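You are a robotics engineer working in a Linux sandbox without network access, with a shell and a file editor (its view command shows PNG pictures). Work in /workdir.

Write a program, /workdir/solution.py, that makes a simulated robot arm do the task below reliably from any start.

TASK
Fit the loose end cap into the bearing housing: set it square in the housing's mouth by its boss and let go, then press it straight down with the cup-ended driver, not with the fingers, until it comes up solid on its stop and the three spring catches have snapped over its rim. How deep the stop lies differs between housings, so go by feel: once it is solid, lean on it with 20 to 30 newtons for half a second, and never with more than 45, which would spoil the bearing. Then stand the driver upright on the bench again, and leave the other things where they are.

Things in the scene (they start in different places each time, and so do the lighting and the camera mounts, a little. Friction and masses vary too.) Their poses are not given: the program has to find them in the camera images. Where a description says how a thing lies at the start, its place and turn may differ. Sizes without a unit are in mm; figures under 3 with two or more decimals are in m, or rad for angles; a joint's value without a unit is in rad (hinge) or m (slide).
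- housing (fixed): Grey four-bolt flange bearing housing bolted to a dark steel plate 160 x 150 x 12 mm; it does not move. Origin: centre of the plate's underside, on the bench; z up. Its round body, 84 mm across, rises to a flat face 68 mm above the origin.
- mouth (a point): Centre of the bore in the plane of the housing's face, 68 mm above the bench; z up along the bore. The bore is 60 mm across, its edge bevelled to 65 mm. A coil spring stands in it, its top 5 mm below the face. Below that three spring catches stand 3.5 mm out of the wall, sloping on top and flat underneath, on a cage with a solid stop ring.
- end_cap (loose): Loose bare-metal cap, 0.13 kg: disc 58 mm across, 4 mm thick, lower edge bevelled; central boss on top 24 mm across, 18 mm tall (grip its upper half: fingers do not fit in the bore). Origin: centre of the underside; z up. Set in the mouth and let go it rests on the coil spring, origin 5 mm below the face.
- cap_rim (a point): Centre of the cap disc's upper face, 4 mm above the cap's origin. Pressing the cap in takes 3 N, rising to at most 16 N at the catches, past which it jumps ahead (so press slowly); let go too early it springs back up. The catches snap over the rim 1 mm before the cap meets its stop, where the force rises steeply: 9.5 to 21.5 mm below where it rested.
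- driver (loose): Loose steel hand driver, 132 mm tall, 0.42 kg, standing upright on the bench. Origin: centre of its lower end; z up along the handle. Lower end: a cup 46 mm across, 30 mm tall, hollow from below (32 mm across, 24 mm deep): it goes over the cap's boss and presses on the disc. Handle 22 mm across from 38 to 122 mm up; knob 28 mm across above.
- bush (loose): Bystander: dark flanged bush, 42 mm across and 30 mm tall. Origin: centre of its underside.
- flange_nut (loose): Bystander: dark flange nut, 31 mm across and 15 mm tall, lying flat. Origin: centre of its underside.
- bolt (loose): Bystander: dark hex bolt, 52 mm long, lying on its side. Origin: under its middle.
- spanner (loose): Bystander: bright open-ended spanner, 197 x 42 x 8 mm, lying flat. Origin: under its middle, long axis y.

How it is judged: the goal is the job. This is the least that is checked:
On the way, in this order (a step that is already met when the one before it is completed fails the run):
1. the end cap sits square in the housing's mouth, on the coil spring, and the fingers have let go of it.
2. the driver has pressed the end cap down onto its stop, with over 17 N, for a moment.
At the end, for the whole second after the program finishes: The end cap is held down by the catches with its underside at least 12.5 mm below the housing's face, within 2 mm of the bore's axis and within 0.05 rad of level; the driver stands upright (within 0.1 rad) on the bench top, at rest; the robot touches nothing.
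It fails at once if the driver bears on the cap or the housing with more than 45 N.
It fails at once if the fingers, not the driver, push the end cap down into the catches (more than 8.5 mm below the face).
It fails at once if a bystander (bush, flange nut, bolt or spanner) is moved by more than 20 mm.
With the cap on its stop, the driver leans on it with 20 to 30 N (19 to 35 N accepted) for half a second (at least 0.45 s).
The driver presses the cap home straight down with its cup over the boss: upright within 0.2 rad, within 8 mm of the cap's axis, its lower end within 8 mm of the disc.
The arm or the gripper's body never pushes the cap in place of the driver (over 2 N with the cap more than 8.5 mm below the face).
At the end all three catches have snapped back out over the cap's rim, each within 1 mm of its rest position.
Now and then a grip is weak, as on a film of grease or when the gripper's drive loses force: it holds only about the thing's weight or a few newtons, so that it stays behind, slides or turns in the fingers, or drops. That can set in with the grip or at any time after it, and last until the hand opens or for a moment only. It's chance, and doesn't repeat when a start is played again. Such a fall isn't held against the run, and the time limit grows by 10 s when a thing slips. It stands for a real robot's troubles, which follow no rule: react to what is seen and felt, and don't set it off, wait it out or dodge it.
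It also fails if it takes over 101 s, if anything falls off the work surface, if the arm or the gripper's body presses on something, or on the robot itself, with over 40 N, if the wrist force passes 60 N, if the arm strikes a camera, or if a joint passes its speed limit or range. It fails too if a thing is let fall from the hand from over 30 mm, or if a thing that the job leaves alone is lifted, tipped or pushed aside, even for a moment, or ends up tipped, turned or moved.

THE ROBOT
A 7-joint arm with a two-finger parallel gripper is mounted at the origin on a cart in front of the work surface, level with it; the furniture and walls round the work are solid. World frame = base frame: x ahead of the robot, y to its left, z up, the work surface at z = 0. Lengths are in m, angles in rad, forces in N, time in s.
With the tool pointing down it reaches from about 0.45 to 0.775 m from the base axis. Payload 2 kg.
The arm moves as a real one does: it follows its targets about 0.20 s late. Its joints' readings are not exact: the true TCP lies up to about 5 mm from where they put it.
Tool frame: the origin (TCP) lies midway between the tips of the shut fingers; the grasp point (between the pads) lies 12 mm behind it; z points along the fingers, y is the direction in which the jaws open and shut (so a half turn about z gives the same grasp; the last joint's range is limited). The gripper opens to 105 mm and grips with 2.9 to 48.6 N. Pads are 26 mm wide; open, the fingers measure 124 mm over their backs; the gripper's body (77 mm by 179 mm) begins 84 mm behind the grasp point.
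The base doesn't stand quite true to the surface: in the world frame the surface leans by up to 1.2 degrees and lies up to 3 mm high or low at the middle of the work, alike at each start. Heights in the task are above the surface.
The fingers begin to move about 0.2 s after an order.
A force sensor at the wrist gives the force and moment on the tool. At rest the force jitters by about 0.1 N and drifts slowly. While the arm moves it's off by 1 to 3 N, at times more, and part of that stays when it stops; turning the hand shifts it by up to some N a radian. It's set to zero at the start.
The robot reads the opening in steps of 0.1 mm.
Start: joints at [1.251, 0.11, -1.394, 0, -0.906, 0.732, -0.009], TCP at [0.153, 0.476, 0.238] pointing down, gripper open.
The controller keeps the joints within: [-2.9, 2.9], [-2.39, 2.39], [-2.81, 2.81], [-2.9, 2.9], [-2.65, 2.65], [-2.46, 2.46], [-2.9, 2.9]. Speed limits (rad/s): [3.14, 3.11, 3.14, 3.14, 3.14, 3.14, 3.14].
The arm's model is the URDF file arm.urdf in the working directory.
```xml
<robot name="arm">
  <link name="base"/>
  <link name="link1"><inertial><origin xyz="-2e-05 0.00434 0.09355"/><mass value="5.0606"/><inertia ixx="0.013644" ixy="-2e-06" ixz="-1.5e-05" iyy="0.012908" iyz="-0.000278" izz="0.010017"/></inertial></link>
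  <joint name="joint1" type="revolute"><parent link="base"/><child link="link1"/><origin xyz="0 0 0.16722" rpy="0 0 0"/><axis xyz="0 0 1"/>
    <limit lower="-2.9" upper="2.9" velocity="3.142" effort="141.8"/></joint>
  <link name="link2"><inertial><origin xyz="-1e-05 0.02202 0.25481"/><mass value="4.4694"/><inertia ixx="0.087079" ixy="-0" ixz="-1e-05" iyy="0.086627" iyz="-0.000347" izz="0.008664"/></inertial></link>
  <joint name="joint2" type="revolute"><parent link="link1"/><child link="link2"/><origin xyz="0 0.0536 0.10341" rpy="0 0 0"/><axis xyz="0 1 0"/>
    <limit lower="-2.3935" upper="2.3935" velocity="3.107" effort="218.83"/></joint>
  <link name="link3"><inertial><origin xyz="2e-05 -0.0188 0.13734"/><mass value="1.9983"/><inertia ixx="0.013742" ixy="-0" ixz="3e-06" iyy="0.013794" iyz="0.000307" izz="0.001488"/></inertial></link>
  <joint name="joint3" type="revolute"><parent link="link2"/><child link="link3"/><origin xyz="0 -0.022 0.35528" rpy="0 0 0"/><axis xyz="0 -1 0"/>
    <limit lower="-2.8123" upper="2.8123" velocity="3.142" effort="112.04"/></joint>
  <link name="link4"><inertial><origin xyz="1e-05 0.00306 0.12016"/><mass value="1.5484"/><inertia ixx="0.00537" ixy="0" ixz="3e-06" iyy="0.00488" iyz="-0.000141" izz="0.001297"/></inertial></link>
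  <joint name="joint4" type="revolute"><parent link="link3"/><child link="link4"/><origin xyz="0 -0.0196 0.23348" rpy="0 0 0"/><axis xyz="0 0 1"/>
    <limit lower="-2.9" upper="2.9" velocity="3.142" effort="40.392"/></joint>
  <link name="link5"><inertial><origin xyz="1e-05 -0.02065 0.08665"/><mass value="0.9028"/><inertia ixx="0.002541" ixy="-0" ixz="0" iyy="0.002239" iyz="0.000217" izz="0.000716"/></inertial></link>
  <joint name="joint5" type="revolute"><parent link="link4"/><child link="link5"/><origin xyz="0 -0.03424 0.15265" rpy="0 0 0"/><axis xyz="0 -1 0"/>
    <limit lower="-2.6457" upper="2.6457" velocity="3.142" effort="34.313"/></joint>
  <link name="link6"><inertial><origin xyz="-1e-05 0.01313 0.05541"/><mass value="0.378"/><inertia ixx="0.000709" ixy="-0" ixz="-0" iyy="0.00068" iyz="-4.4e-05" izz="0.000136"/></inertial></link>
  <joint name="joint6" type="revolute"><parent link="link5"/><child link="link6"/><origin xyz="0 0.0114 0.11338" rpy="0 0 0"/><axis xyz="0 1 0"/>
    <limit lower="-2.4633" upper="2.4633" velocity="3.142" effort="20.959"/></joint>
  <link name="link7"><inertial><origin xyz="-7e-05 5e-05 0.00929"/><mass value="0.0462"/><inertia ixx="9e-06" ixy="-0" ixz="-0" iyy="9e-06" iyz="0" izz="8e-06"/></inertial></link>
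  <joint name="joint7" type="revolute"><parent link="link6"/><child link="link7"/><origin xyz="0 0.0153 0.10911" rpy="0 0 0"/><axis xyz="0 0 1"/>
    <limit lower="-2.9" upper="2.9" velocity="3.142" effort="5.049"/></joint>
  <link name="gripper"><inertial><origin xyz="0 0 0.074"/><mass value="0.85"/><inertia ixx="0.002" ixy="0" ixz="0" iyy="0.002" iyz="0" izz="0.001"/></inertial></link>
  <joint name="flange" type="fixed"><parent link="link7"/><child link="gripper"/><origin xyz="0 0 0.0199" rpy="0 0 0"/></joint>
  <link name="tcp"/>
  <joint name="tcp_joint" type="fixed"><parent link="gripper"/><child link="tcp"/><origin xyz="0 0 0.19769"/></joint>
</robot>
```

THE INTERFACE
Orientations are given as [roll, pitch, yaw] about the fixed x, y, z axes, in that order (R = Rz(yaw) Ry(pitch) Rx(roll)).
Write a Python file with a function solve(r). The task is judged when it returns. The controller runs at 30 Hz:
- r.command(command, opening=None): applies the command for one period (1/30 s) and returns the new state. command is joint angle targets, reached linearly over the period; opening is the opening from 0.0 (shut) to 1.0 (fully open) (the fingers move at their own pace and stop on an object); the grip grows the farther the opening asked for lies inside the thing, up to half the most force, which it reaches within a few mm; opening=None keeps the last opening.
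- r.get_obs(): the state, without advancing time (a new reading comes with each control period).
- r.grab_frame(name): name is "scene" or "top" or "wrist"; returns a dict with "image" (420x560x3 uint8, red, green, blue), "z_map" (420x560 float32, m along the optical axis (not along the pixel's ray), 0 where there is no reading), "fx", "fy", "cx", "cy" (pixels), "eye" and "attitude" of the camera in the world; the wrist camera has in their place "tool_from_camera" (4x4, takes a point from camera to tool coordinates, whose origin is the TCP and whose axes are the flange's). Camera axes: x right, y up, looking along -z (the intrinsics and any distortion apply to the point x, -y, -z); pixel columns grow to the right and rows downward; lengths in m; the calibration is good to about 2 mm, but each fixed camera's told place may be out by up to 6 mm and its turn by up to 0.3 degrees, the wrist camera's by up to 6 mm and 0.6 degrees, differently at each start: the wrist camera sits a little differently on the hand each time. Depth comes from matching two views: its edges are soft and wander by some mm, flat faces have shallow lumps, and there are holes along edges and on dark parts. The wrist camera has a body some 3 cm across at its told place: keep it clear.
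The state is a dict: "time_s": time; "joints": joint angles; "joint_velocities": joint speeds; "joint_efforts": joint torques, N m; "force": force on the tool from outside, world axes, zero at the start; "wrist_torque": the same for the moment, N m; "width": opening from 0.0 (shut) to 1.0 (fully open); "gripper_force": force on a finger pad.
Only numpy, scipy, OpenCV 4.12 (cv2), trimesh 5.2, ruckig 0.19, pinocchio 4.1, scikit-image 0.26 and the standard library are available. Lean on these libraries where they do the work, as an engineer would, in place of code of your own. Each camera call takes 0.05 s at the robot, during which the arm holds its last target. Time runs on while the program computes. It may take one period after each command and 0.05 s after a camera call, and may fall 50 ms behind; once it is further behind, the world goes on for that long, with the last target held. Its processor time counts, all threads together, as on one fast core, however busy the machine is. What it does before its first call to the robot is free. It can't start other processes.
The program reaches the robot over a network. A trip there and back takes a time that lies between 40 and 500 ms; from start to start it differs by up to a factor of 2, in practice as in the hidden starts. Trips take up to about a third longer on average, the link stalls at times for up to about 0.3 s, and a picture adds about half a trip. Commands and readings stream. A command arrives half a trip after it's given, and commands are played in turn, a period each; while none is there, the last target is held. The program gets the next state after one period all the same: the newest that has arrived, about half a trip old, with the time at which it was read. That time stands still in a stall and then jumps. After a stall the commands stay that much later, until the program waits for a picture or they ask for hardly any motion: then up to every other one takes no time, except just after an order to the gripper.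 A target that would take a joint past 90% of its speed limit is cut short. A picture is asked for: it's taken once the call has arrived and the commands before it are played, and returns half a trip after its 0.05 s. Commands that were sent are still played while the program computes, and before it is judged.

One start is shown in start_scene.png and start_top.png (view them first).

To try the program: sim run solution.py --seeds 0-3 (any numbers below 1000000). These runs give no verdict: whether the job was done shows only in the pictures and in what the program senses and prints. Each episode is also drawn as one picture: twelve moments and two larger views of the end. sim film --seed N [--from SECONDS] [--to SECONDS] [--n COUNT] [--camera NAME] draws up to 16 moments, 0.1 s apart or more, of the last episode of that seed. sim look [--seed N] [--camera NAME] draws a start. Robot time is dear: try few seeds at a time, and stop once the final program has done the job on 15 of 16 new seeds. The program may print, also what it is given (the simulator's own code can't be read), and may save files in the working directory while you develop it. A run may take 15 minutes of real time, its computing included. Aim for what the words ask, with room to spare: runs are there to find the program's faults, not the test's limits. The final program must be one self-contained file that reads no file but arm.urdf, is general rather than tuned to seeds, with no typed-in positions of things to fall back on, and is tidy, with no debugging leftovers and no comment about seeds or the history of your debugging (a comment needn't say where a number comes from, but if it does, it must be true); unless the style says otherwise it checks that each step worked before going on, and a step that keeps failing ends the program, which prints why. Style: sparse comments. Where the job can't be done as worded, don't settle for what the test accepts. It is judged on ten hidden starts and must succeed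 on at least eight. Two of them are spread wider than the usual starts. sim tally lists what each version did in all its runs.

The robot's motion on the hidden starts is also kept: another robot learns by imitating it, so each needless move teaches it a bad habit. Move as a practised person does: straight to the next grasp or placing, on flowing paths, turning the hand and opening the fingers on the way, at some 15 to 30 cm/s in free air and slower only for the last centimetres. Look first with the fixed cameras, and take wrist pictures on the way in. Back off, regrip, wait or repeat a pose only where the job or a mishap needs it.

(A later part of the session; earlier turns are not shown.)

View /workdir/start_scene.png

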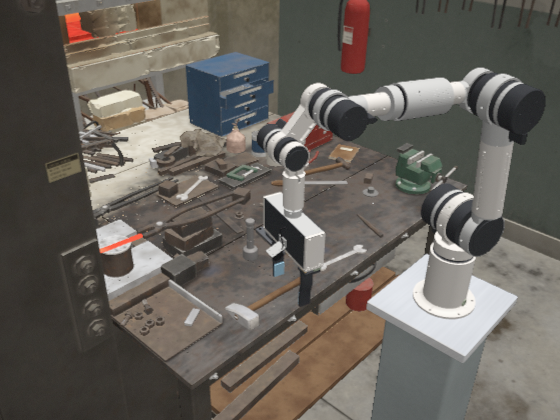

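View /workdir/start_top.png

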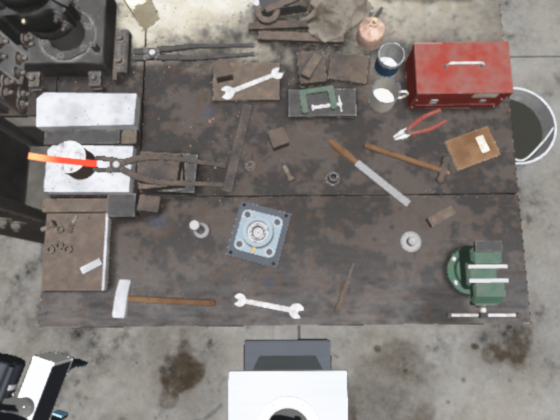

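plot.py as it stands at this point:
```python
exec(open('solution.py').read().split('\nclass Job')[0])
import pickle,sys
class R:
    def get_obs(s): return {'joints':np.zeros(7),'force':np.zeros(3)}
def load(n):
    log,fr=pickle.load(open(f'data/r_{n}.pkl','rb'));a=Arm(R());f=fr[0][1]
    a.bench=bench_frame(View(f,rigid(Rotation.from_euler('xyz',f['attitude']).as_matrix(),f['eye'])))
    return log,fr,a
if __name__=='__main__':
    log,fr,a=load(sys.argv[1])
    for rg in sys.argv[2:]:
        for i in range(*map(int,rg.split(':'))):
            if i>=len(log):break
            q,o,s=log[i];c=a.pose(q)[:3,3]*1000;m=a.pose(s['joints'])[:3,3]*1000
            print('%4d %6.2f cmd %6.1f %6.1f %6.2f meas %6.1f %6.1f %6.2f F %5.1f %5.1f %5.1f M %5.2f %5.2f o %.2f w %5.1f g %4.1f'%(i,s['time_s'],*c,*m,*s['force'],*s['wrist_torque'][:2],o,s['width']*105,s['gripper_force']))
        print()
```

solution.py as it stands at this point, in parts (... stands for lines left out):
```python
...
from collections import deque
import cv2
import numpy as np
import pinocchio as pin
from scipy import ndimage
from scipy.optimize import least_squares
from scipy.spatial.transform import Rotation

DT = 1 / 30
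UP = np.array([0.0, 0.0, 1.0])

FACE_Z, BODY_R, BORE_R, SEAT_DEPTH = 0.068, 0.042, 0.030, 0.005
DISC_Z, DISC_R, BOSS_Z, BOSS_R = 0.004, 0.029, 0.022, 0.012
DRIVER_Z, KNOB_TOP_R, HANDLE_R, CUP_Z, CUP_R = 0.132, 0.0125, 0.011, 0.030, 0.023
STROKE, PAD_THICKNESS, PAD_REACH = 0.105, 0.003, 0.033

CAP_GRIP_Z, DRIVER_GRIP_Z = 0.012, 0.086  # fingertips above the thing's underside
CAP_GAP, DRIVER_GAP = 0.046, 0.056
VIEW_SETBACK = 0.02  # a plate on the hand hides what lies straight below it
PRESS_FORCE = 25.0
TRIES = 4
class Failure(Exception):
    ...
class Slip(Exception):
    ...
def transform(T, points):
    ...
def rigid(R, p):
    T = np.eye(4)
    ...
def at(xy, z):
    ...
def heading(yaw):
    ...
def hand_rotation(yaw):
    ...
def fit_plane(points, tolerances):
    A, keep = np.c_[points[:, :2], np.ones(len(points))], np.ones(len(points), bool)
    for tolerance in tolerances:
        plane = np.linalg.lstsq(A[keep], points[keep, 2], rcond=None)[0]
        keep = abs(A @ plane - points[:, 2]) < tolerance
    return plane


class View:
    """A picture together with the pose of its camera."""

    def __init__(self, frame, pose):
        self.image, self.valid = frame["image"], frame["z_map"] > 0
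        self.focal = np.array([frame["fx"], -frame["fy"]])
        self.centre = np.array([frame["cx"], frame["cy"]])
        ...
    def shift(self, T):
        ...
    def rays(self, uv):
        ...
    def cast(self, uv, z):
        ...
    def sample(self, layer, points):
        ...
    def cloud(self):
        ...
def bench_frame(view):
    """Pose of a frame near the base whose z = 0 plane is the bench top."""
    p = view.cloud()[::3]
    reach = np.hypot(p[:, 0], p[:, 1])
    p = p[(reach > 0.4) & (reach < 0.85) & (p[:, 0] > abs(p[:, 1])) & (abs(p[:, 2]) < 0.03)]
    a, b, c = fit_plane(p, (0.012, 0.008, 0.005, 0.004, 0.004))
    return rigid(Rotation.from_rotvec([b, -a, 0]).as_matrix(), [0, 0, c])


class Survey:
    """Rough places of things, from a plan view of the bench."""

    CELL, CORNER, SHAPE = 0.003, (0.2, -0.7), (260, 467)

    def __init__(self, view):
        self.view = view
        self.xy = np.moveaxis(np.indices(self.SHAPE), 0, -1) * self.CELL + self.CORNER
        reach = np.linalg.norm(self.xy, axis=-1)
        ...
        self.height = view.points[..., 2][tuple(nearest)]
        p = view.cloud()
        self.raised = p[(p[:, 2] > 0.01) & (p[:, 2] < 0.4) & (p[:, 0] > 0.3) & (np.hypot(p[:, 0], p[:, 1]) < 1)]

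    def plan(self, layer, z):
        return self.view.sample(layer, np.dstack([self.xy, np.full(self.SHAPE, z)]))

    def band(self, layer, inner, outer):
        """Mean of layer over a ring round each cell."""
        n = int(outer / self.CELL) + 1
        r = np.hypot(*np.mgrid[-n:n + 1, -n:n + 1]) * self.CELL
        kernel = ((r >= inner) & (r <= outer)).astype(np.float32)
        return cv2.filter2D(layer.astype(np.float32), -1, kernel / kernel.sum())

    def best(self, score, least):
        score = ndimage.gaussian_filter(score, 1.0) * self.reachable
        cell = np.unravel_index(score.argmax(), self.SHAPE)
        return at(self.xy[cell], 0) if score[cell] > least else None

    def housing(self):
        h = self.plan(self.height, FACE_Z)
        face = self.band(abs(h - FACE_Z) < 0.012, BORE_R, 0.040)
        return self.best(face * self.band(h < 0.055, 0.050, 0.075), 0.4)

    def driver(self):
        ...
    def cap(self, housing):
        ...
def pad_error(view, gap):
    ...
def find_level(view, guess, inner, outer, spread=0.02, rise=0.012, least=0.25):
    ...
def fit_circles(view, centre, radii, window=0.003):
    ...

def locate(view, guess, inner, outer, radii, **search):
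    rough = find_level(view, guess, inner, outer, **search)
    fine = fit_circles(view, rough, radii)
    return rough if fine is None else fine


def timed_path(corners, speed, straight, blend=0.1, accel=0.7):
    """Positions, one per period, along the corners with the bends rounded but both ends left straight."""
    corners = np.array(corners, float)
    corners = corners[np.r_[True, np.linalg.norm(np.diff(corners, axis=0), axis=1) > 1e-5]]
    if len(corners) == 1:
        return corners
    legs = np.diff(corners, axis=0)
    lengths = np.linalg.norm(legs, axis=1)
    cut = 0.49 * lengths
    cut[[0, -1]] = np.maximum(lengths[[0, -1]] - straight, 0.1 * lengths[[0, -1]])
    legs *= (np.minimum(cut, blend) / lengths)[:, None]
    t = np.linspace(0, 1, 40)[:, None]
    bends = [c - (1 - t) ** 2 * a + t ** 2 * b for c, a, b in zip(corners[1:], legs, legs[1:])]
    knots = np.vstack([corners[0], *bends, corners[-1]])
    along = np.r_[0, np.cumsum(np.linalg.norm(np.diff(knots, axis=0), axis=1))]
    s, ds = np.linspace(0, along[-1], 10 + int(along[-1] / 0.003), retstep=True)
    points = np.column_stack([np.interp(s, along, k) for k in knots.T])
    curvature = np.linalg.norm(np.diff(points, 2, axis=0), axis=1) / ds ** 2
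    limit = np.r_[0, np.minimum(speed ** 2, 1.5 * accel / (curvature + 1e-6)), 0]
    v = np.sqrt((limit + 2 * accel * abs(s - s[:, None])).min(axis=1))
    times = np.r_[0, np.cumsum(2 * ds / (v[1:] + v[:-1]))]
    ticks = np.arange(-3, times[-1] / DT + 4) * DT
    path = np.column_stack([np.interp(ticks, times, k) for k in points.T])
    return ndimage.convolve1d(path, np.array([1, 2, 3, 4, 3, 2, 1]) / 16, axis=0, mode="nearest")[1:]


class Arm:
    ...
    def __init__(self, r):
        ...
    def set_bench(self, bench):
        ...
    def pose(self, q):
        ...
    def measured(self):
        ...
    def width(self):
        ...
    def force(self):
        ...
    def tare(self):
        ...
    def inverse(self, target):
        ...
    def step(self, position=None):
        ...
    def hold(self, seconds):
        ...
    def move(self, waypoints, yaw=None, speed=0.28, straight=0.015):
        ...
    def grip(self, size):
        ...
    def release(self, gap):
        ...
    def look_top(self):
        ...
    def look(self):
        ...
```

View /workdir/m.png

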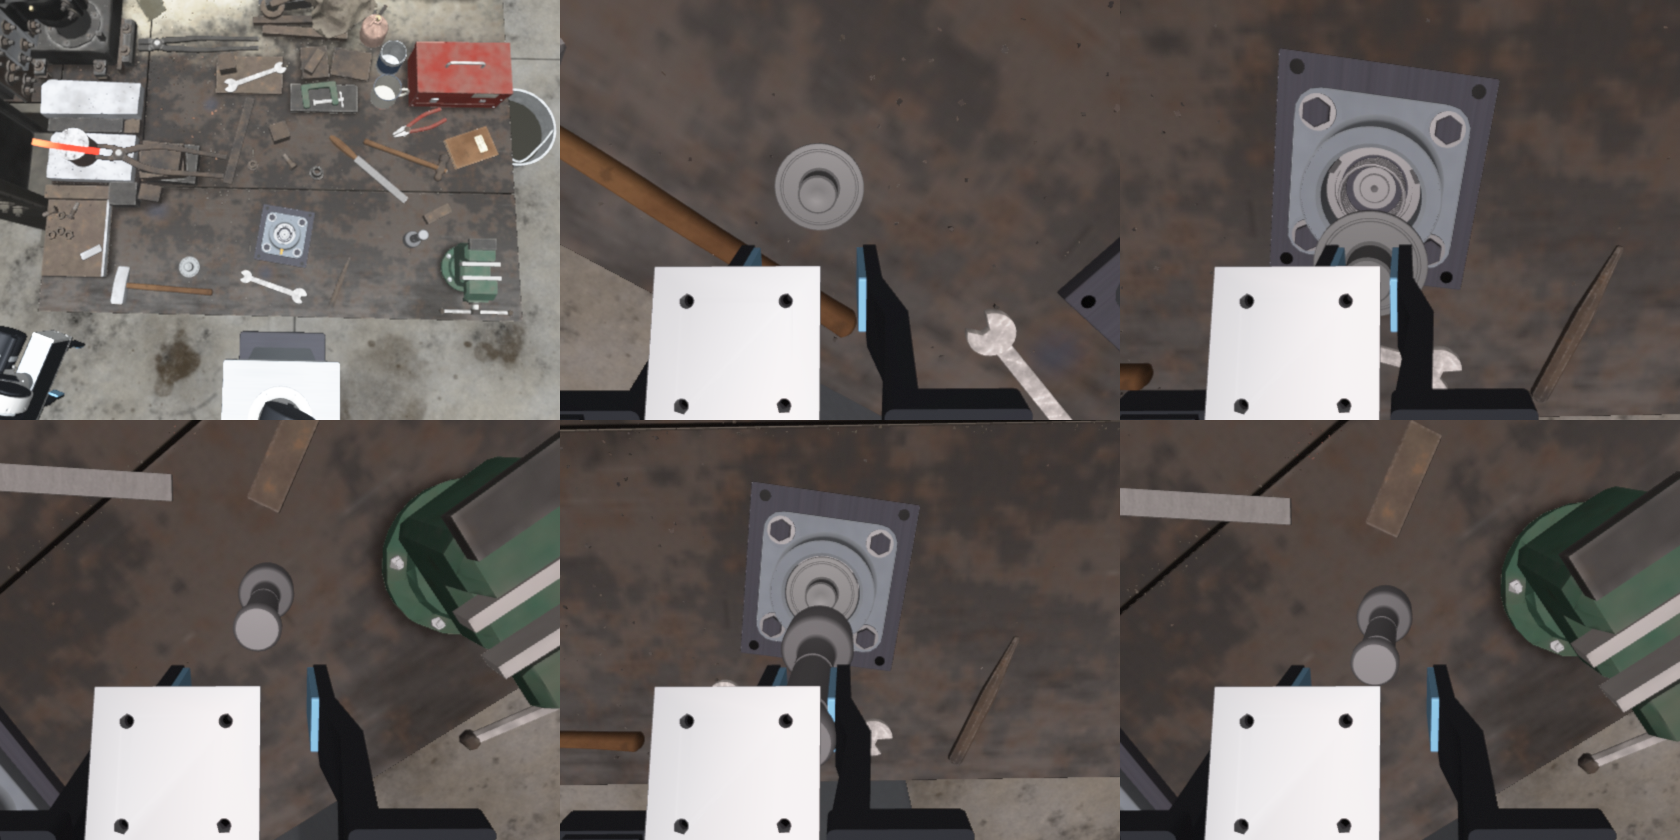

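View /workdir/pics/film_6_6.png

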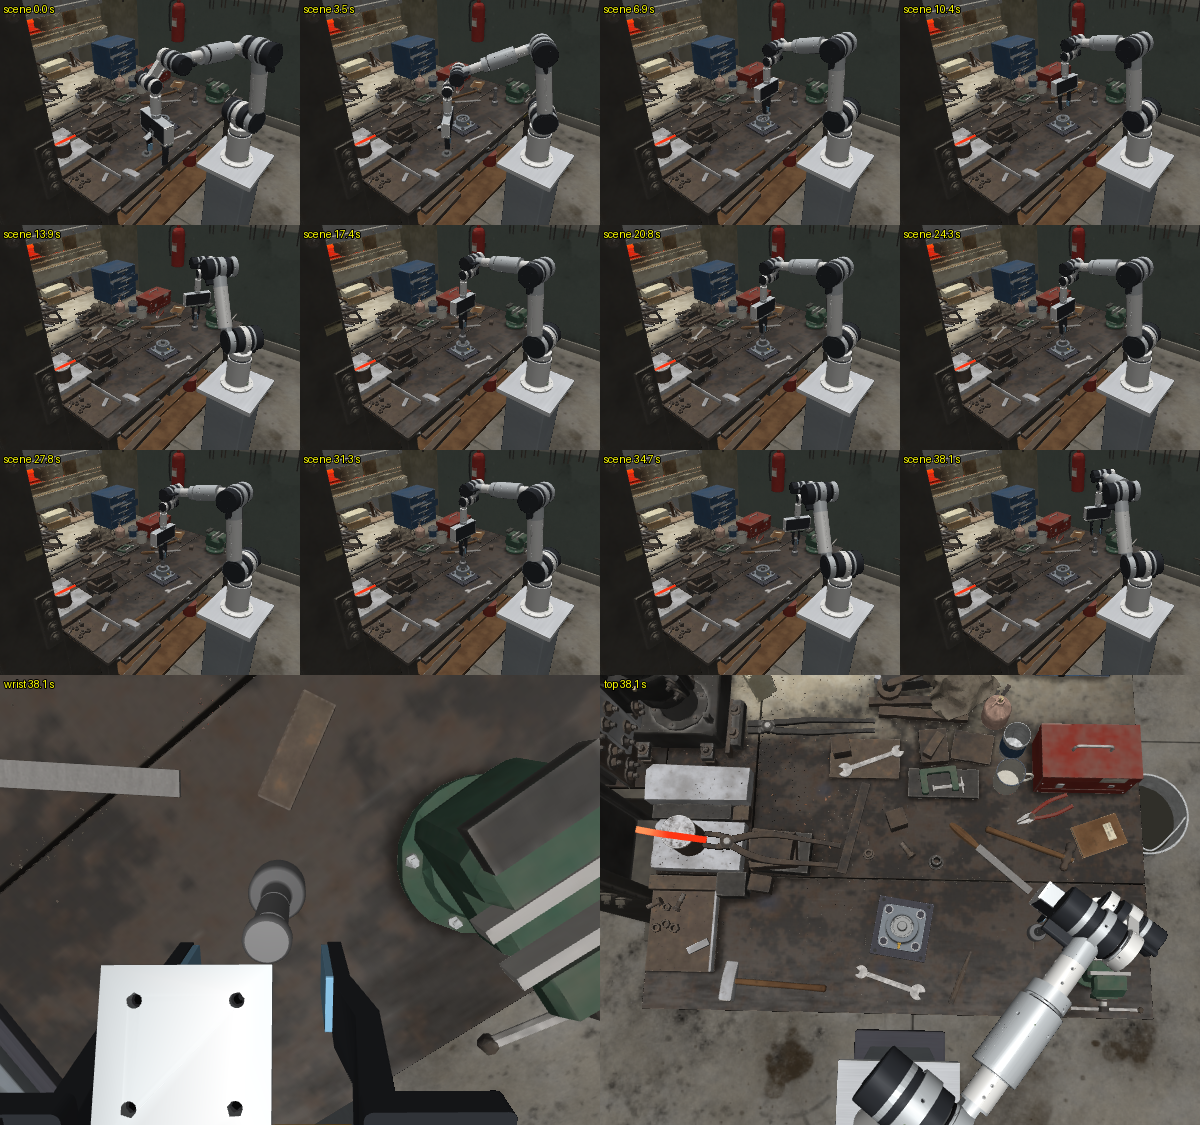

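```bash
cd /workdir; cat > p2.py <<'E'
from plot import *
np.set_printoptions(linewidth=200,suppress=True,precision=2,floatmode='fixed')
log,fr,a=load(sys.argv[1])
for rg in sys.argv[2:]:
  for i in range(*map(int,rg.split(':'))):
    q,o,s=log[i];print(i,'%.2f'%s['time_s'],'e',((q-s['joints'])*1000)[[1,2,4,5]],'q',((s['joints']-log[int(rg.split(':')[0])][2]['joints'])*1000)[[1,2,4,5]],'tau',s['joint_efforts'][[1,2,4,5]],'F',s['force'])
  print()
E
python p2.py 12759 500:530:3 738:895:2 105:135:1
```

```text
500 17.96 e [ 0.47 -1.08  0.36 -0.65] q [0.00 0.00 0.00 0.00] tau [-11.27  12.35   3.13  -1.19] F [ 0.15 -0.25 -3.80]
503 18.07 e [ 0.62 -1.06  0.47 -0.68] q [-0.00 -0.33  0.10 -0.22] tau [-10.88  12.33   3.14  -1.24] F [ 0.12 -0.23 -3.75]
506 18.17 e [ 0.77 -1.11  0.58 -0.76] q [-0.00 -0.61  0.21 -0.40] tau [-10.16  12.31   3.15  -1.22] F [ 0.23 -0.34 -3.79]
509 18.27 e [ 0.92 -1.06  0.61 -0.77] q [-0.00 -0.98  0.39 -0.64] tau [-9.12 12.33  3.15 -1.21] F [ 0.16 -0.13 -4.04]
512 18.37 e [ 0.72 -1.09  0.63 -0.78] q [ 0.34 -1.27  0.59 -0.88] tau [-11.14  12.25   3.14  -1.21] F [-0.02 -0.14 -3.75]
515 18.48 e [ 0.18 -0.97  0.65 -0.78] q [ 1.03 -1.70  0.77 -1.13] tau [-11.70  12.38   3.15  -1.22] F [ 0.11 -0.14 -3.81]
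518 18.57 e [ 0.16 -0.95  0.65 -0.77] q [ 1.20 -2.03  0.99 -1.39] tau [-11.44  12.33   3.15  -1.21] F [ 0.18 -0.19 -3.85]
521 18.67 e [ 0.28 -1.00  0.65 -0.78] q [ 1.23 -2.30  1.20 -1.64] tau [-11.30  12.31   3.13  -1.20] F [ 0.19 -0.23 -3.82]
524 18.77 e [ 0.40 -1.01  0.64 -0.82] q [ 1.26 -2.61  1.43 -1.85] tau [-11.09  12.12   3.13  -1.23] F [ 0.09 -0.10 -2.83]
527 18.88 e [ 0.56 -1.22  0.68 -0.99] q [ 1.24 -2.72  1.60 -1.94] tau [-10.54  11.68   3.17  -1.33] F [-0.21 -0.28 -2.28]

738 25.90 e [ 0.80 -1.01  0.51 -0.89] q [0.00 0.00 0.00 0.00] tau [-7.29  9.74  2.48 -1.08] F [ 0.50 -0.39  2.00]
740 25.96 e [ 0.90 -0.78  0.26 -1.04] q [ 0.00 -0.44  0.40 -0.02] tau [-6.74  9.72  2.41 -1.16] F [ 0.78 -0.45  1.96]
742 26.01 e [ 1.01 -0.82  0.25 -1.21] q [ 0.00 -0.60  0.56 -0.02] tau [-6.37  9.55  2.39 -1.23] F [ 0.70 -0.36  1.97]
744 26.01 e [ 1.13 -1.02  0.39 -1.37] q [ 0.00 -0.60  0.56 -0.02] tau [-6.37  9.55  2.39 -1.23] F [ 0.70 -0.36  1.97]
746 26.18 e [ 0.42 -1.00  0.50 -0.72] q [ 0.82 -0.81  0.59 -0.84] tau [-7.90  9.08  2.47 -1.08] F [ 0.37 -0.16  5.09]
748 26.24 e [ 0.53 -1.20  0.65 -0.85] q [ 0.82 -0.81  0.59 -0.87] tau [-7.68  8.76  2.51 -1.11] F [ 0.28 -0.15  5.31]
750 26.31 e [ 0.64 -1.40  0.80 -0.95] q [ 0.82 -0.82  0.58 -0.93] tau [-7.27  8.40  2.58 -1.15] F [ 0.17 -0.12  5.27]
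752 26.36 e [ 0.75 -1.60  0.96 -1.07] q [ 0.82 -0.81  0.58 -0.98] tau [-6.93  8.09  2.66 -1.18] F [ 0.06 -0.07  5.39]
754 26.44 e [ 0.86 -1.80  1.11 -1.16] q [ 0.82 -0.82  0.57 -1.06] tau [-6.42  7.64  2.74 -1.24] F [-0.12 -0.01  5.48]
756 26.49 e [ 0.97 -2.00  1.26 -1.28] q [ 0.82 -0.82  0.56 -1.10] tau [-6.16  7.36  2.80 -1.27] F [-0.23 -0.08  5.63]
758 26.57 e [ 1.10 -2.16  1.39 -1.38] q [ 0.80 -0.86  0.58 -1.17] tau [-5.76  7.57  2.79 -1.32] F [-0.21 -0.10  6.48]
760 26.64 e [ 1.27 -2.14  1.08 -1.61] q [ 0.74 -1.08  1.04 -1.10] tau [-5.38  7.13  2.72 -1.42] F [-1.17  0.39  9.86]
762 26.70 e [ 1.38 -2.34  1.20 -1.78] q [ 0.75 -1.08  1.06 -1.09] tau [-5.09  6.87  2.77 -1.45] F [-1.33  0.32  9.95]
764 26.77 e [ 1.49 -2.54  1.31 -1.95] q [ 0.75 -1.08  1.10 -1.09] tau [-4.75  6.55  2.79 -1.53] F [-1.44  0.41  9.79]
766 26.83 e [ 1.60 -2.73  1.41 -2.13] q [ 0.75 -1.08  1.15 -1.08] tau [-4.40  6.21  2.86 -1.58] F [-1.64  0.24  9.79]
768 26.90 e [ 1.73 -2.89  1.49 -2.30] q [ 0.73 -1.12  1.21 -1.07] tau [-4.06  6.42  2.87 -1.65] F [-1.66  0.29 10.75]
770 26.98 e [ 1.89 -2.93  1.36 -2.51] q [ 0.68 -1.29  1.49 -1.03] tau [-3.67  5.92  2.85 -1.73] F [-2.13  0.44 13.74]
772 27.03 e [ 2.00 -3.13  1.49 -2.68] q [ 0.68 -1.29  1.51 -1.02] tau [-3.37  5.67  2.90 -1.79] F [-2.28  0.34 13.59]
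774 27.11 e [ 2.11 -3.33  1.59 -2.85] q [ 0.68 -1.29  1.55 -1.01] tau [-2.96  5.31  2.96 -1.87] F [-2.31  0.40 13.57]
776 27.18 e [ 2.22 -3.53  1.70 -3.02] q [ 0.68 -1.29  1.59 -1.00] tau [-2.63  4.99  2.99 -1.93] F [-2.41  0.40 13.62]
778 27.24 e [ 2.38 -3.62  1.73 -3.21] q [ 0.64 -1.39  1.70 -0.99] tau [-2.29  5.37  2.95 -1.99] F [-2.79  0.45 15.73]
780 27.31 e [ 2.52 -3.73  1.67 -3.40] q [ 0.61 -1.48  1.91 -0.96] tau [-1.95  4.75  2.99 -2.06] F [-3.13  0.45 17.47]
782 27.38 e [ 2.57 -3.83  1.71 -3.49] q [ 0.61 -1.49  1.95 -0.95] tau [-1.61  4.44  3.04 -2.13] F [-3.20  0.45 17.23]
784 27.44 e [ 2.57 -3.82  1.67 -3.50] q [ 0.62 -1.49  1.98 -0.94] tau [-1.26  4.12  3.10 -2.17] F [-3.31  0.39 17.32]
786 27.50 e [ 2.57 -3.82  1.64 -3.50] q [ 0.62 -1.49  2.02 -0.93] tau [-0.95  3.83  3.12 -2.23] F [-3.32  0.51 17.16]
788 27.57 e [ 2.58 -3.79  1.58 -3.51] q [ 0.60 -1.53  2.08 -0.93] tau [-0.76  4.15  3.13 -2.31] F [-3.49  0.54 18.19]
790 27.64 e [ 2.63 -3.65  1.36 -3.54] q [ 0.55 -1.66  2.30 -0.90] tau [-0.66  3.86  3.09 -2.31] F [-3.78  0.55 20.86]
792 27.70 e [ 2.63 -3.65  1.35 -3.54] q [ 0.56 -1.67  2.30 -0.90] tau [-0.62  3.83  3.10 -2.34] F [-3.89  0.54 20.78]
794 27.77 e [ 2.63 -3.65  1.36 -3.54] q [ 0.55 -1.66  2.30 -0.90] tau [-0.63  3.80  3.11 -2.34] F [-3.82  0.48 20.87]
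796 27.83 e [ 2.63 -3.65  1.36 -3.54] q [ 0.56 -1.66  2.30 -0.90] tau [-0.60  3.80  3.11 -2.36] F [-3.94  0.43 20.88]
798 27.90 e [ 2.63 -3.65  1.35 -3.54] q [ 0.55 -1.66  2.30 -0.90] tau [-0.61  3.79  3.10 -2.36] F [-3.94  0.54 20.85]
800 27.97 e [ 2.63 -3.65  1.35 -3.54] q [ 0.56 -1.66  2.30 -0.90] tau [-0.61  3.79  3.10 -2.37] F [-3.86  0.61 20.76]
802 28.04 e [ 2.63 -3.65  1.36 -3.54] q [ 0.56 -1.66  2.30 -0.90] tau [-0.60  3.79  3.11 -2.35] F [-3.89  0.62 20.78]
804 28.11 e [ 2.63 -3.65  1.35 -3.54] q [ 0.55 -1.66  2.30 -0.90] tau [-0.60  3.79  3.12 -2.36] F [-3.87  0.52 20.78]
806 28.17 e [ 2.63 -3.65  1.35 -3.54] q [ 0.56 -1.66  2.31 -0.90] tau [-0.58  3.78  3.11 -2.36] F [-3.79  0.50 20.80]
808 28.24 e [ 2.63 -3.65  1.35 -3.54] q [ 0.56 -1.67  2.30 -0.90] tau [-0.60  3.78  3.10 -2.35] F [-3.88  0.58 20.83]
810 28.30 e [ 2.63 -3.65  1.35 -3.54] q [ 0.56 -1.67  2.30 -0.90] tau [-0.62  3.79  3.11 -2.37] F [-3.73  0.52 20.68]
812 28.36 e [ 2.63 -3.65  1.36 -3.54] q [ 0.55 -1.66  2.30 -0.90] tau [-0.60  3.79  3.12 -2.35] F [-3.86  0.59 20.79]
814 28.43 e [ 2.63 -3.65  1.35 -3.54] q [ 0.56 -1.66  2.30 -0.90] tau [-0.62  3.80  3.13 -2.34] F [-3.79  0.58 20.77]
816 28.50 e [ 2.63 -3.65  1.35 -3.54] q [ 0.56 -1.66  2.30 -0.90] tau [-0.61  3.79  3.12 -2.36] F [-3.87  0.54 20.73]
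818 28.57 e [ 2.51 -3.47  1.27 -3.33] q [ 0.55 -1.66  2.30 -0.90] tau [-0.61  3.78  3.11 -2.36] F [-3.84  0.64 20.73]
820 28.63 e [ 2.26 -3.12  1.10 -2.89] q [ 0.56 -1.66  2.30 -0.90] tau [-0.61  3.78  3.12 -2.36] F [-3.81  0.54 20.78]
822 28.70 e [ 2.01 -2.76  0.93 -2.46] q [ 0.56 -1.66  2.30 -0.89] tau [-0.61  3.80  3.10 -2.36] F [-3.89  0.43 20.68]
824 28.77 e [ 1.76 -2.40  0.75 -2.03] q [ 0.56 -1.67  2.30 -0.90] tau [-1.00  4.03  3.10 -2.31] F [-3.84  0.49 20.69]
826 28.84 e [ 1.52 -2.05  0.58 -1.60] q [ 0.56 -1.66  2.30 -0.89] tau [-1.61  4.44  3.04 -2.21] F [-3.85  0.57 20.80]
828 28.91 e [ 1.27 -1.69  0.41 -1.17] q [ 0.56 -1.67  2.30 -0.90] tau [-2.32  4.94  2.97 -2.07] F [-3.89  0.52 20.61]
830 28.98 e [ 1.02 -1.34  0.24 -0.74] q [ 0.56 -1.66  2.30 -0.90] tau [-3.07  5.46  2.91 -1.92] F [-3.89  0.58 20.71]
832 29.03 e [ 0.78 -0.98  0.07 -0.31] q [ 0.56 -1.66  2.30 -0.89] tau [-3.71  5.93  2.84 -1.78] F [-3.77  0.49 20.71]
834 29.11 e [ 0.53 -0.62 -0.11  0.12] q [ 0.56 -1.66  2.30 -0.90] tau [-4.58  6.58  2.73 -1.59] F [-3.89  0.63 20.73]
836 29.18 e [ 0.29 -0.26 -0.28  0.56] q [ 0.55 -1.66  2.30 -0.90] tau [-5.34  7.14  2.65 -1.42] F [-3.84  0.49 20.76]
838 29.24 e [ 0.05  0.10 -0.45  0.99] q [ 0.56 -1.67  2.30 -0.90] tau [-6.10  7.69  2.57 -1.25] F [-3.88  0.50 20.63]
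840 29.31 e [-0.20  0.46 -0.62  1.42] q [ 0.56 -1.66  2.30 -0.90] tau [-6.88  8.28  2.49 -1.07] F [-3.94  0.51 20.72]
842 29.38 e [-0.44  0.82 -0.80  1.85] q [ 0.56 -1.66  2.30 -0.90] tau [-7.65  8.85  2.40 -0.91] F [-3.93  0.56 20.64]
844 29.44 e [-0.68  1.18 -0.97  2.28] q [ 0.55 -1.66  2.30 -0.90] tau [-8.41  9.42  2.32 -0.73] F [-3.93  0.50 20.63]
846 29.51 e [-0.92  1.54 -1.14  2.71] q [ 0.56 -1.67  2.30 -0.90] tau [-9.18  9.99  2.24 -0.57] F [-4.02  0.62 20.78]
848 29.57 e [-1.16  1.91 -1.31  3.14] q [ 0.55 -1.67  2.30 -0.90] tau [-9.91 10.57  2.14 -0.39] F [-3.78  0.69 20.72]
850 29.62 e [-1.41  2.27 -1.49  3.56] q [ 0.56 -1.66  2.31 -0.89] tau [-10.50  11.02   2.09  -0.27] F [-3.86  0.58 20.70]
852 29.70 e [-1.65  2.63 -1.66  4.00] q [ 0.56 -1.66  2.30 -0.90] tau [-11.35  11.66   1.98  -0.06] F [-3.99  0.60 20.73]
854 29.77 e [-1.88  2.99 -1.83  4.43] q [ 0.55 -1.66  2.30 -0.90] tau [-12.11  12.25   1.90   0.10] F [-4.01  0.60 20.69]
856 29.84 e [-2.13  3.36 -2.01  4.85] q [ 0.56 -1.67  2.31 -0.89] tau [-12.94  12.89   1.81   0.31] F [-3.87  0.55 20.74]
858 29.89 e [-2.37  3.72 -2.22  5.00] q [ 0.56 -1.66  2.34 -0.62] tau [-13.50  13.33   1.75   0.25] F [-3.21  0.62 20.10]
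860 29.98 e [-2.61  4.08 -2.42  5.28] q [ 0.57 -1.66  2.36 -0.46] tau [-14.45  14.06   1.64   0.40] F [-2.63  0.58 19.96]
862 30.02 e [-2.85  4.44 -2.61  5.62] q [ 0.56 -1.65  2.38 -0.37] tau [-15.00  14.49   1.56   0.49] F [-2.39  0.67 19.80]
864 30.11 e [-3.09  4.80 -2.80  5.88] q [ 0.57 -1.65  2.40 -0.21] tau [-15.95  15.22   1.48   0.62] F [-2.08  0.65 19.44]
866 30.17 e [-3.33  5.17 -3.00  6.21] q [ 0.57 -1.65  2.42 -0.10] tau [-16.59  15.72   1.39   0.74] F [-1.84  0.63 19.16]
868 30.24 e [-3.57  5.53 -3.19  6.50] q [ 0.57 -1.65  2.44  0.04] tau [-17.44  16.40   1.29   0.84] F [-1.39  0.71 19.22]
870 30.31 e [-3.81  5.88 -3.37  6.79] q [ 0.58 -1.62  2.45  0.17] tau [-18.17  16.54   1.21   0.95] F [-1.14  0.46 18.16]
872 30.37 e [-4.11  6.11 -3.54  7.02] q [ 0.65 -1.49  2.44  0.37] tau [-18.83  17.16   1.14   1.01] F [-0.68  0.46 14.99]
874 30.44 e [-4.35  6.48 -3.74  7.31] q [ 0.65 -1.49  2.46  0.51] tau [-19.67  17.82   1.04   1.14] F [-0.42  0.55 14.75]
876 30.50 e [-4.59  6.84 -3.93  7.64] q [ 0.65 -1.49  2.48  0.61] tau [-20.30  18.32   0.96   1.23] F [ 0.03  0.49 14.56]
878 30.57 e [-4.83  6.96 -4.04  7.72] q [ 0.72 -1.33  2.46  0.85] tau [-21.14  18.67   0.86   1.33] F [ 0.21  0.57 10.56]
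880 30.63 e [-5.38  7.82 -4.46  8.61] q [ 0.72 -1.33  2.47  0.95] tau [-21.79  19.17   0.79   1.43] F [ 0.50  0.30 10.54]
882 30.70 e [-7.21 10.75 -5.86 11.88] q [ 0.72 -1.32  2.49  1.07] tau [-22.51  19.75   0.70   1.54] F [ 0.87  0.52 10.33]
884 30.77 e [-11.13  17.02  -8.85  18.89] q [ 0.79 -1.16  2.47  1.33] tau [-23.34  20.00   0.62   1.60] F [1.09 0.11 6.72]
886 30.83 e [-16.92  27.45 -13.84  29.96] q [ 0.81 -1.09  2.48  1.55] tau [-24.99  20.87   0.46   1.73] F [1.50 0.04 5.39]
888 30.84 e [-23.03  39.68 -19.61  42.47] q [ 0.82 -1.07  2.48  1.61] tau [-25.37  21.05   0.43   1.77] F [ 1.73 -0.04  4.80]
890 30.98 e [-26.95  46.19 -22.98  44.70] q [0.12 2.45 1.34 9.54] tau [-39.81  27.31  -0.72   1.54] F [ 1.07 -0.38 -4.86]
892 31.04 e [-26.72  47.65 -20.75  43.82] q [-2.89  7.38 -3.58 16.95] tau [-37.26  27.05   0.35   0.86] F [-0.38 -0.35 -3.99]
894 31.11 e [-24.31  46.21 -19.74  43.78] q [-6.71 12.95 -5.99 21.22] tau [-37.57  27.91  -0.22   1.33] F [ 0.55 -0.37 -4.70]

105 4.11 e [ 1.26 -1.75  0.75 -0.82] q [0.00 0.00 0.00 0.00] tau [-11.75   8.96   2.52  -1.19] F [ 0.02 -0.31  0.12]
106 4.14 e [ 1.17 -1.50  0.49 -0.55] q [ 0.10 -0.25  0.26 -0.27] tau [-11.39   8.84   2.53  -1.20] F [ 0.21 -0.06 -0.01]
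107 4.17 e [ 1.10 -1.30  0.32 -0.37] q [ 0.16 -0.45  0.43 -0.45] tau [-11.19   8.78   2.52  -1.19] F [0.10 0.09 0.08]
108 4.21 e [ 1.03 -1.11  0.21 -0.24] q [ 0.23 -0.64  0.54 -0.58] tau [-11.11   8.75   2.53  -1.20] F [-0.03 -0.05  0.23]
109 4.24 e [ 0.95 -0.94  0.14 -0.16] q [ 0.32 -0.80  0.61 -0.66] tau [-11.11   8.75   2.54  -1.19] F [0.28 0.00 0.05]
110 4.27 e [ 0.88 -0.82  0.11 -0.12] q [ 0.38 -0.92  0.64 -0.70] tau [-11.13   8.77   2.53  -1.19] F [ 0.19 -0.07  0.34]
111 4.30 e [ 0.85 -0.78  0.03 -0.13] q [ 0.41 -0.97  0.71 -0.69] tau [-10.55   8.32   2.51  -1.21] F [-0.46  0.07  2.91]
112 4.33 e [ 0.85 -0.78  0.03 -0.13] q [ 0.41 -0.97  0.71 -0.69] tau [-10.07   8.17   2.53  -1.24] F [-0.37 -0.12  2.90]
113 4.38 e [ 0.85 -0.77  0.03 -0.13] q [ 0.41 -0.97  0.71 -0.69] tau [-9.66  7.94  2.55 -1.25] F [-0.47  0.02  2.80]
114 4.39 e [ 0.85 -0.78  0.03 -0.13] q [ 0.41 -0.97  0.71 -0.69] tau [-9.48  7.88  2.55 -1.24] F [-0.54  0.08  2.80]
115 4.44 e [ 0.75 -0.73 -0.04 -0.04] q [ 0.41 -0.97  0.71 -0.70] tau [-8.97  7.62  2.55 -1.24] F [-0.50  0.05  2.74]
116 4.47 e [ 0.43 -0.59 -0.26  0.20] q [ 0.41 -0.97  0.71 -0.69] tau [-8.69  7.50  2.56 -1.25] F [-0.35 -0.13  2.90]
117 4.50 e [-0.25 -0.28 -0.73  0.72] q [ 0.41 -0.97  0.71 -0.70] tau [-8.37  7.33  2.54 -1.28] F [-0.39  0.06  2.80]
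118 4.53 e [-1.58  0.31 -1.63  1.73] q [ 0.41 -0.97  0.71 -0.70] tau [-8.02  7.17  2.56 -1.28] F [-0.43 -0.15  2.70]
119 4.56 e [-3.67  1.26 -3.06  3.33] q [ 0.41 -0.97  0.71 -0.69] tau [-7.75  7.02  2.54 -1.28] F [-0.45 -0.03  2.78]
120 4.61 e [-6.80  2.64 -5.18  5.68] q [ 0.48 -0.93  0.72 -0.67] tau [-8.91  6.82  2.54 -1.29] F [-0.70 -0.17  6.05]
121 4.64 e [-11.10   4.62  -8.11   8.99] q [ 0.54 -0.91  0.73 -0.66] tau [-8.72  6.84  2.52 -1.27] F [-0.65 -0.14  8.26]
122 4.67 e [-16.53   7.25 -11.87  13.29] q [ 0.55 -0.91  0.73 -0.67] tau [-9.27  6.99  2.44 -1.23] F [-0.83 -0.36  8.00]
123 4.70 e [-23.19  10.54 -16.49  18.63] q [ 0.55 -0.91  0.74 -0.68] tau [-11.26   7.36   2.32  -1.11] F [-0.67 -0.22  7.85]
124 4.72 e [-31.08  14.47 -21.97  25.00] q [ 0.55 -0.91  0.74 -0.69] tau [-13.71   7.86   2.13  -0.97] F [-0.44 -0.22  7.65]
125 4.76 e [-40.16  19.01 -28.26  32.33] q [ 0.56 -0.91  0.75 -0.70] tau [-18.68   8.86   1.76  -0.67] F [-0.04 -0.36  7.68]
126 4.81 e [-50.39  24.04 -35.33  40.53] q [ 0.55 -0.91  0.76 -0.72] tau [-30.88  11.40   0.81   0.15] F [ 0.11 -0.35  7.46]
127 4.83 e [-61.62  29.45 -43.07  49.44] q [ 0.52 -0.93  0.76 -0.73] tau [-37.17  13.28   0.10   0.73] F [ 0.35 -0.11  5.55]
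128 4.88 e [-72.81  35.03 -50.89  58.11] q [-0.35 -1.02  0.38 -0.07] tau [-46.89  17.86  -1.10   1.57] F [ 1.28  0.49 -2.19]
129 4.91 e [-82.93  40.39 -57.29  64.41] q [-2.73 -1.04 -1.62  3.03] tau [-49.32  23.09  -1.29   1.59] F [ 1.28  0.85 -2.78]
130 4.94 e [-91.31  44.98 -61.40  68.38] q [-6.93 -0.78 -5.82  8.13] tau [-50.07  27.21  -0.73   1.26] F [ 0.19  0.40 -2.64]
131 4.97 e [-97.71  47.50 -63.79  70.76] q [-12.89   0.81 -11.40  14.18] tau [-49.88  28.58  -0.32   1.08] F [-0.30 -0.52 -2.86]
132 5.01 e [-102.05   47.51  -65.36   72.01] q [-20.48   3.98 -17.31  20.50] tau [-47.31  27.58  -0.26   1.10] F [ 0.46 -0.21 -2.31]
133 5.03 e [-106.88   46.50  -67.94   73.84] q [-27.04   7.17 -21.61  25.27] tau [-44.96  26.20  -0.45   1.20] F [-0.02 -0.02 -1.71]
134 5.08 e [-105.53   41.54  -66.88   71.02] q [-39.14  13.29 -28.90  33.69] tau [-42.87  24.67  -0.78   1.37] F [ 0.83 -0.14 -1.87]
```

```bash
cd /workdir; python - <<'E'
s=open('solution.py').read()
s=s.replace('''def timed_path(''','''def find_cap(view, near, spread):
    """Origin and axis of the cap, lying boss up anywhere within spread of near; None if it is not there."""
    cell, n = 0.002, round((spread + 0.03) / 0.002)
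    points = view.cloud()
    index = np.rint((points[:, :2] - near[:2]) / cell).astype(int) + n
    inside = ((index >= 0) & (index <= 2 * n)).all(1) & (points[:, 2] < 0.11) & (points[:, 2] > -0.02)
    points, index = points[inside], index[inside]
    height = np.full((2 * n + 1,) * 2, -1.0, np.float32)
    np.maximum.at(height, tuple(index.T), points[:, 2].astype(np.float32))
    seen = (height > -1).astype(np.float32)
    boss, disc = (band(height * seen, *ring, cell) / np.maximum(band(seen, *ring, cell), 0.2)
                  for ring in ((0, 0.009), (0.016, 0.026)))
    step = (boss - disc) * (band(seen, 0, 0.009, cell) > 0.4)
    peaks = np.argwhere((step == ndimage.maximum_filter(step, 9)) & (step > 0.01) & (step < 0.027))
    for peak in sorted(peaks, key=lambda p: abs(step[tuple(p)] - (BOSS_Z - DISC_Z)))[:12]:
        found = match_cap(points, near[:2] + (peak - n) * cell)
        if found is not None:
            origin, axis = found
            if axis[2] < np.cos(0.08):
                return origin, axis
            rim = fit_circles(view, origin + UP * DISC_Z, [DISC_R])
            if rim is not None:
                return rim - UP * DISC_Z, axis
    return None


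def match_cap(points, xy):
    """Origin and axis of a cap with its boss at xy, if the points there have that shape."""
    points = points[np.linalg.norm(points[:, :2] - xy, axis=1) < 0.04]
    r = np.linalg.norm(points[:, :2] - xy, axis=1)
    ring, middle = points[(r > 0.016) & (r < 0.025)], points[r < 0.008]
    if len(ring) < 80 or len(middle) < 15:
        return None
    a, b, c = fit_plane(ring, (0.008, 0.004, 0.002, 0.0015, 0.0015))
    axis = np.array([-a, -b, 1]) / np.sqrt(a * a + b * b + 1)
    above = (points - [0, 0, c]) @ axis
    top = points[(abs(above - (BOSS_Z - DISC_Z)) < 0.002) & (r < 0.017)]
    flat = np.mean(abs((ring - [0, 0, c]) @ axis) < 0.0015)
    if flat < 0.55 or len(top) < 1.1 * len(middle) or axis[2] < np.cos(0.6):
        return None
    centre = top.mean(0)
    if not 0.009 < np.percentile(np.linalg.norm(top - centre, axis=1), 95) < 0.014:
        return None
    return centre - axis * ((centre - [0, 0, c]) @ axis + DISC_Z), axis


def timed_path(''')
s=s.replace('''    def band(self, layer, inner, outer):
        """Mean of layer over a ring round each cell."""
        n = int(outer / self.CELL) + 1
        r = np.hypot(*np.mgrid[-n:n + 1, -n:n + 1]) * self.CELL
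        kernel = ((r >= inner) & (r <= outer)).astype(np.float32)
        return cv2.filter2D(layer.astype(np.float32), -1, kernel / kernel.sum())

''','').replace('self.band(','band(').replace('self.CELL','CELL').replace('CELL, CORNER, SHAPE = 0.003, (0.2','CORNER, SHAPE = (0.2')
s=s.replace('''class View:''','''def band(layer, inner, outer, cell=CELL):
    """Mean of a map over a ring round each cell."""
    n = int(outer / cell) + 1
    r = np.hypot(*np.mgrid[-n:n + 1, -n:n + 1]) * cell
    kernel = ((r >= inner) & (r <= outer)).astype(np.float32)
    return cv2.filter2D(layer.astype(np.float32), -1, kernel / kernel.sum())


class View:''').replace('DT = 1 / 30\n','DT = 1 / 30\nCELL = 0.003\n')
open('solution.py','w').write(s)
E
cat >> plot.py <<'E'
class Play:
    def __init__(s,f,st): s.f,s.st=f,st
    def command(s,*a): return s.st
    def get_obs(s): return s.st
    def grab_frame(s,n): return s.f
def views(n):
    log,fr,a=load(n);out=[]
    for nm,f,st,i in fr:
        a.r=Play(f,st);out.append(a.look() if nm=='wrist' else a.look_top())
    return out
def tile(v,c,radii,sc=.0002):
    g=np.moveaxis(np.mgrid[250:-250:-1,250:-250:-1],0,-1)*sc+c[:2]
    im=np.ascontiguousarray(v.sample(v.image,np.dstack([g,np.full((500,500),c[2])]))[...,::-1]).astype(np.uint8)
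    for r in radii:
        for a in range(0,360,15): cv2.ellipse(im,(250,250),(round(r/sc),)*2,0,a,a+4,(0,0,255),1)
    return im
E
cat > t5.py <<'E'
from plot import *
import time
np.set_printoptions(precision=4,suppress=True)
for n in ('12759','31986','4821'):
  V=views(n)
  for i,v in enumerate(V[1:]):
    t=time.process_time();print(n,i+1,find_cap(v,v.tool[:3,3],.3),round(time.process_time()-t,3))
V=views('12759');T=[]
t=V[2].tool[:3,3];k=locate(V[2],t-UP*.008,BOSS_R,DISC_R,[DISC_R],spread=.006,rise=.005,least=.1);T.append(tile(V[2],k,[DISC_R]))
k=locate(V[3],np.array([.49,-.36,.03]),HANDLE_R,CUP_R,[CUP_R],rise=.005);T.append(tile(V[3],k,[CUP_R]))
t=V[4].tool[:3,3];k=locate(V[4],t-UP*.056,HANDLE_R,CUP_R,[CUP_R],spread=.012,rise=.008,least=.1);T.append(tile(V[4],k,[CUP_R]))
cv2.imwrite('m.png',np.hstack(T))
E
python t5.py | grep -v circ
```

View /workdir/m.png

```text
mount [ 0.0007 -0.0022 -0.0054]
12759 1 (array([ 0.4002,  0.2656, -0.0015]), array([ 0.0079, -0.0009,  1.    ])) 0.04
12759 2 None 0.077
12759 3 None 0.046
12759 4 (array([ 0.4911, -0.0007,  0.0611]), array([ 0.0056, -0.0027,  1.    ])) 0.098
12759 5 None 0.061
mount [-0.001  -0.0006  0.004 ]
31986 1 (array([ 0.5368, -0.264 ,  0.0044]), array([ 0.0017, -0.0044,  1.    ])) 0.037
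31986 2 (array([ 0.5368, -0.2638,  0.0049]), array([ 0.0073, -0.004 ,  1.    ])) 0.036
31986 3 None 0.086
31986 4 None 0.091
31986 5 None 0.088
31986 6 None 0.087
mount [-0.0033 -0.002   0.0015]
4821 1 (array([ 0.5034,  0.2084, -0.005 ]), array([0.0009, 0.0046, 1.    ])) 0.036
4821 2 (array([ 0.5034,  0.2083, -0.0046]), array([0.0061, 0.0072, 1.    ])) 0.041
4821 3 None 0.09
4821 4 None 0.099
4821 5 None 0.078
4821 6 None 0.082
mount [ 0.0007 -0.0022 -0.0054]
```

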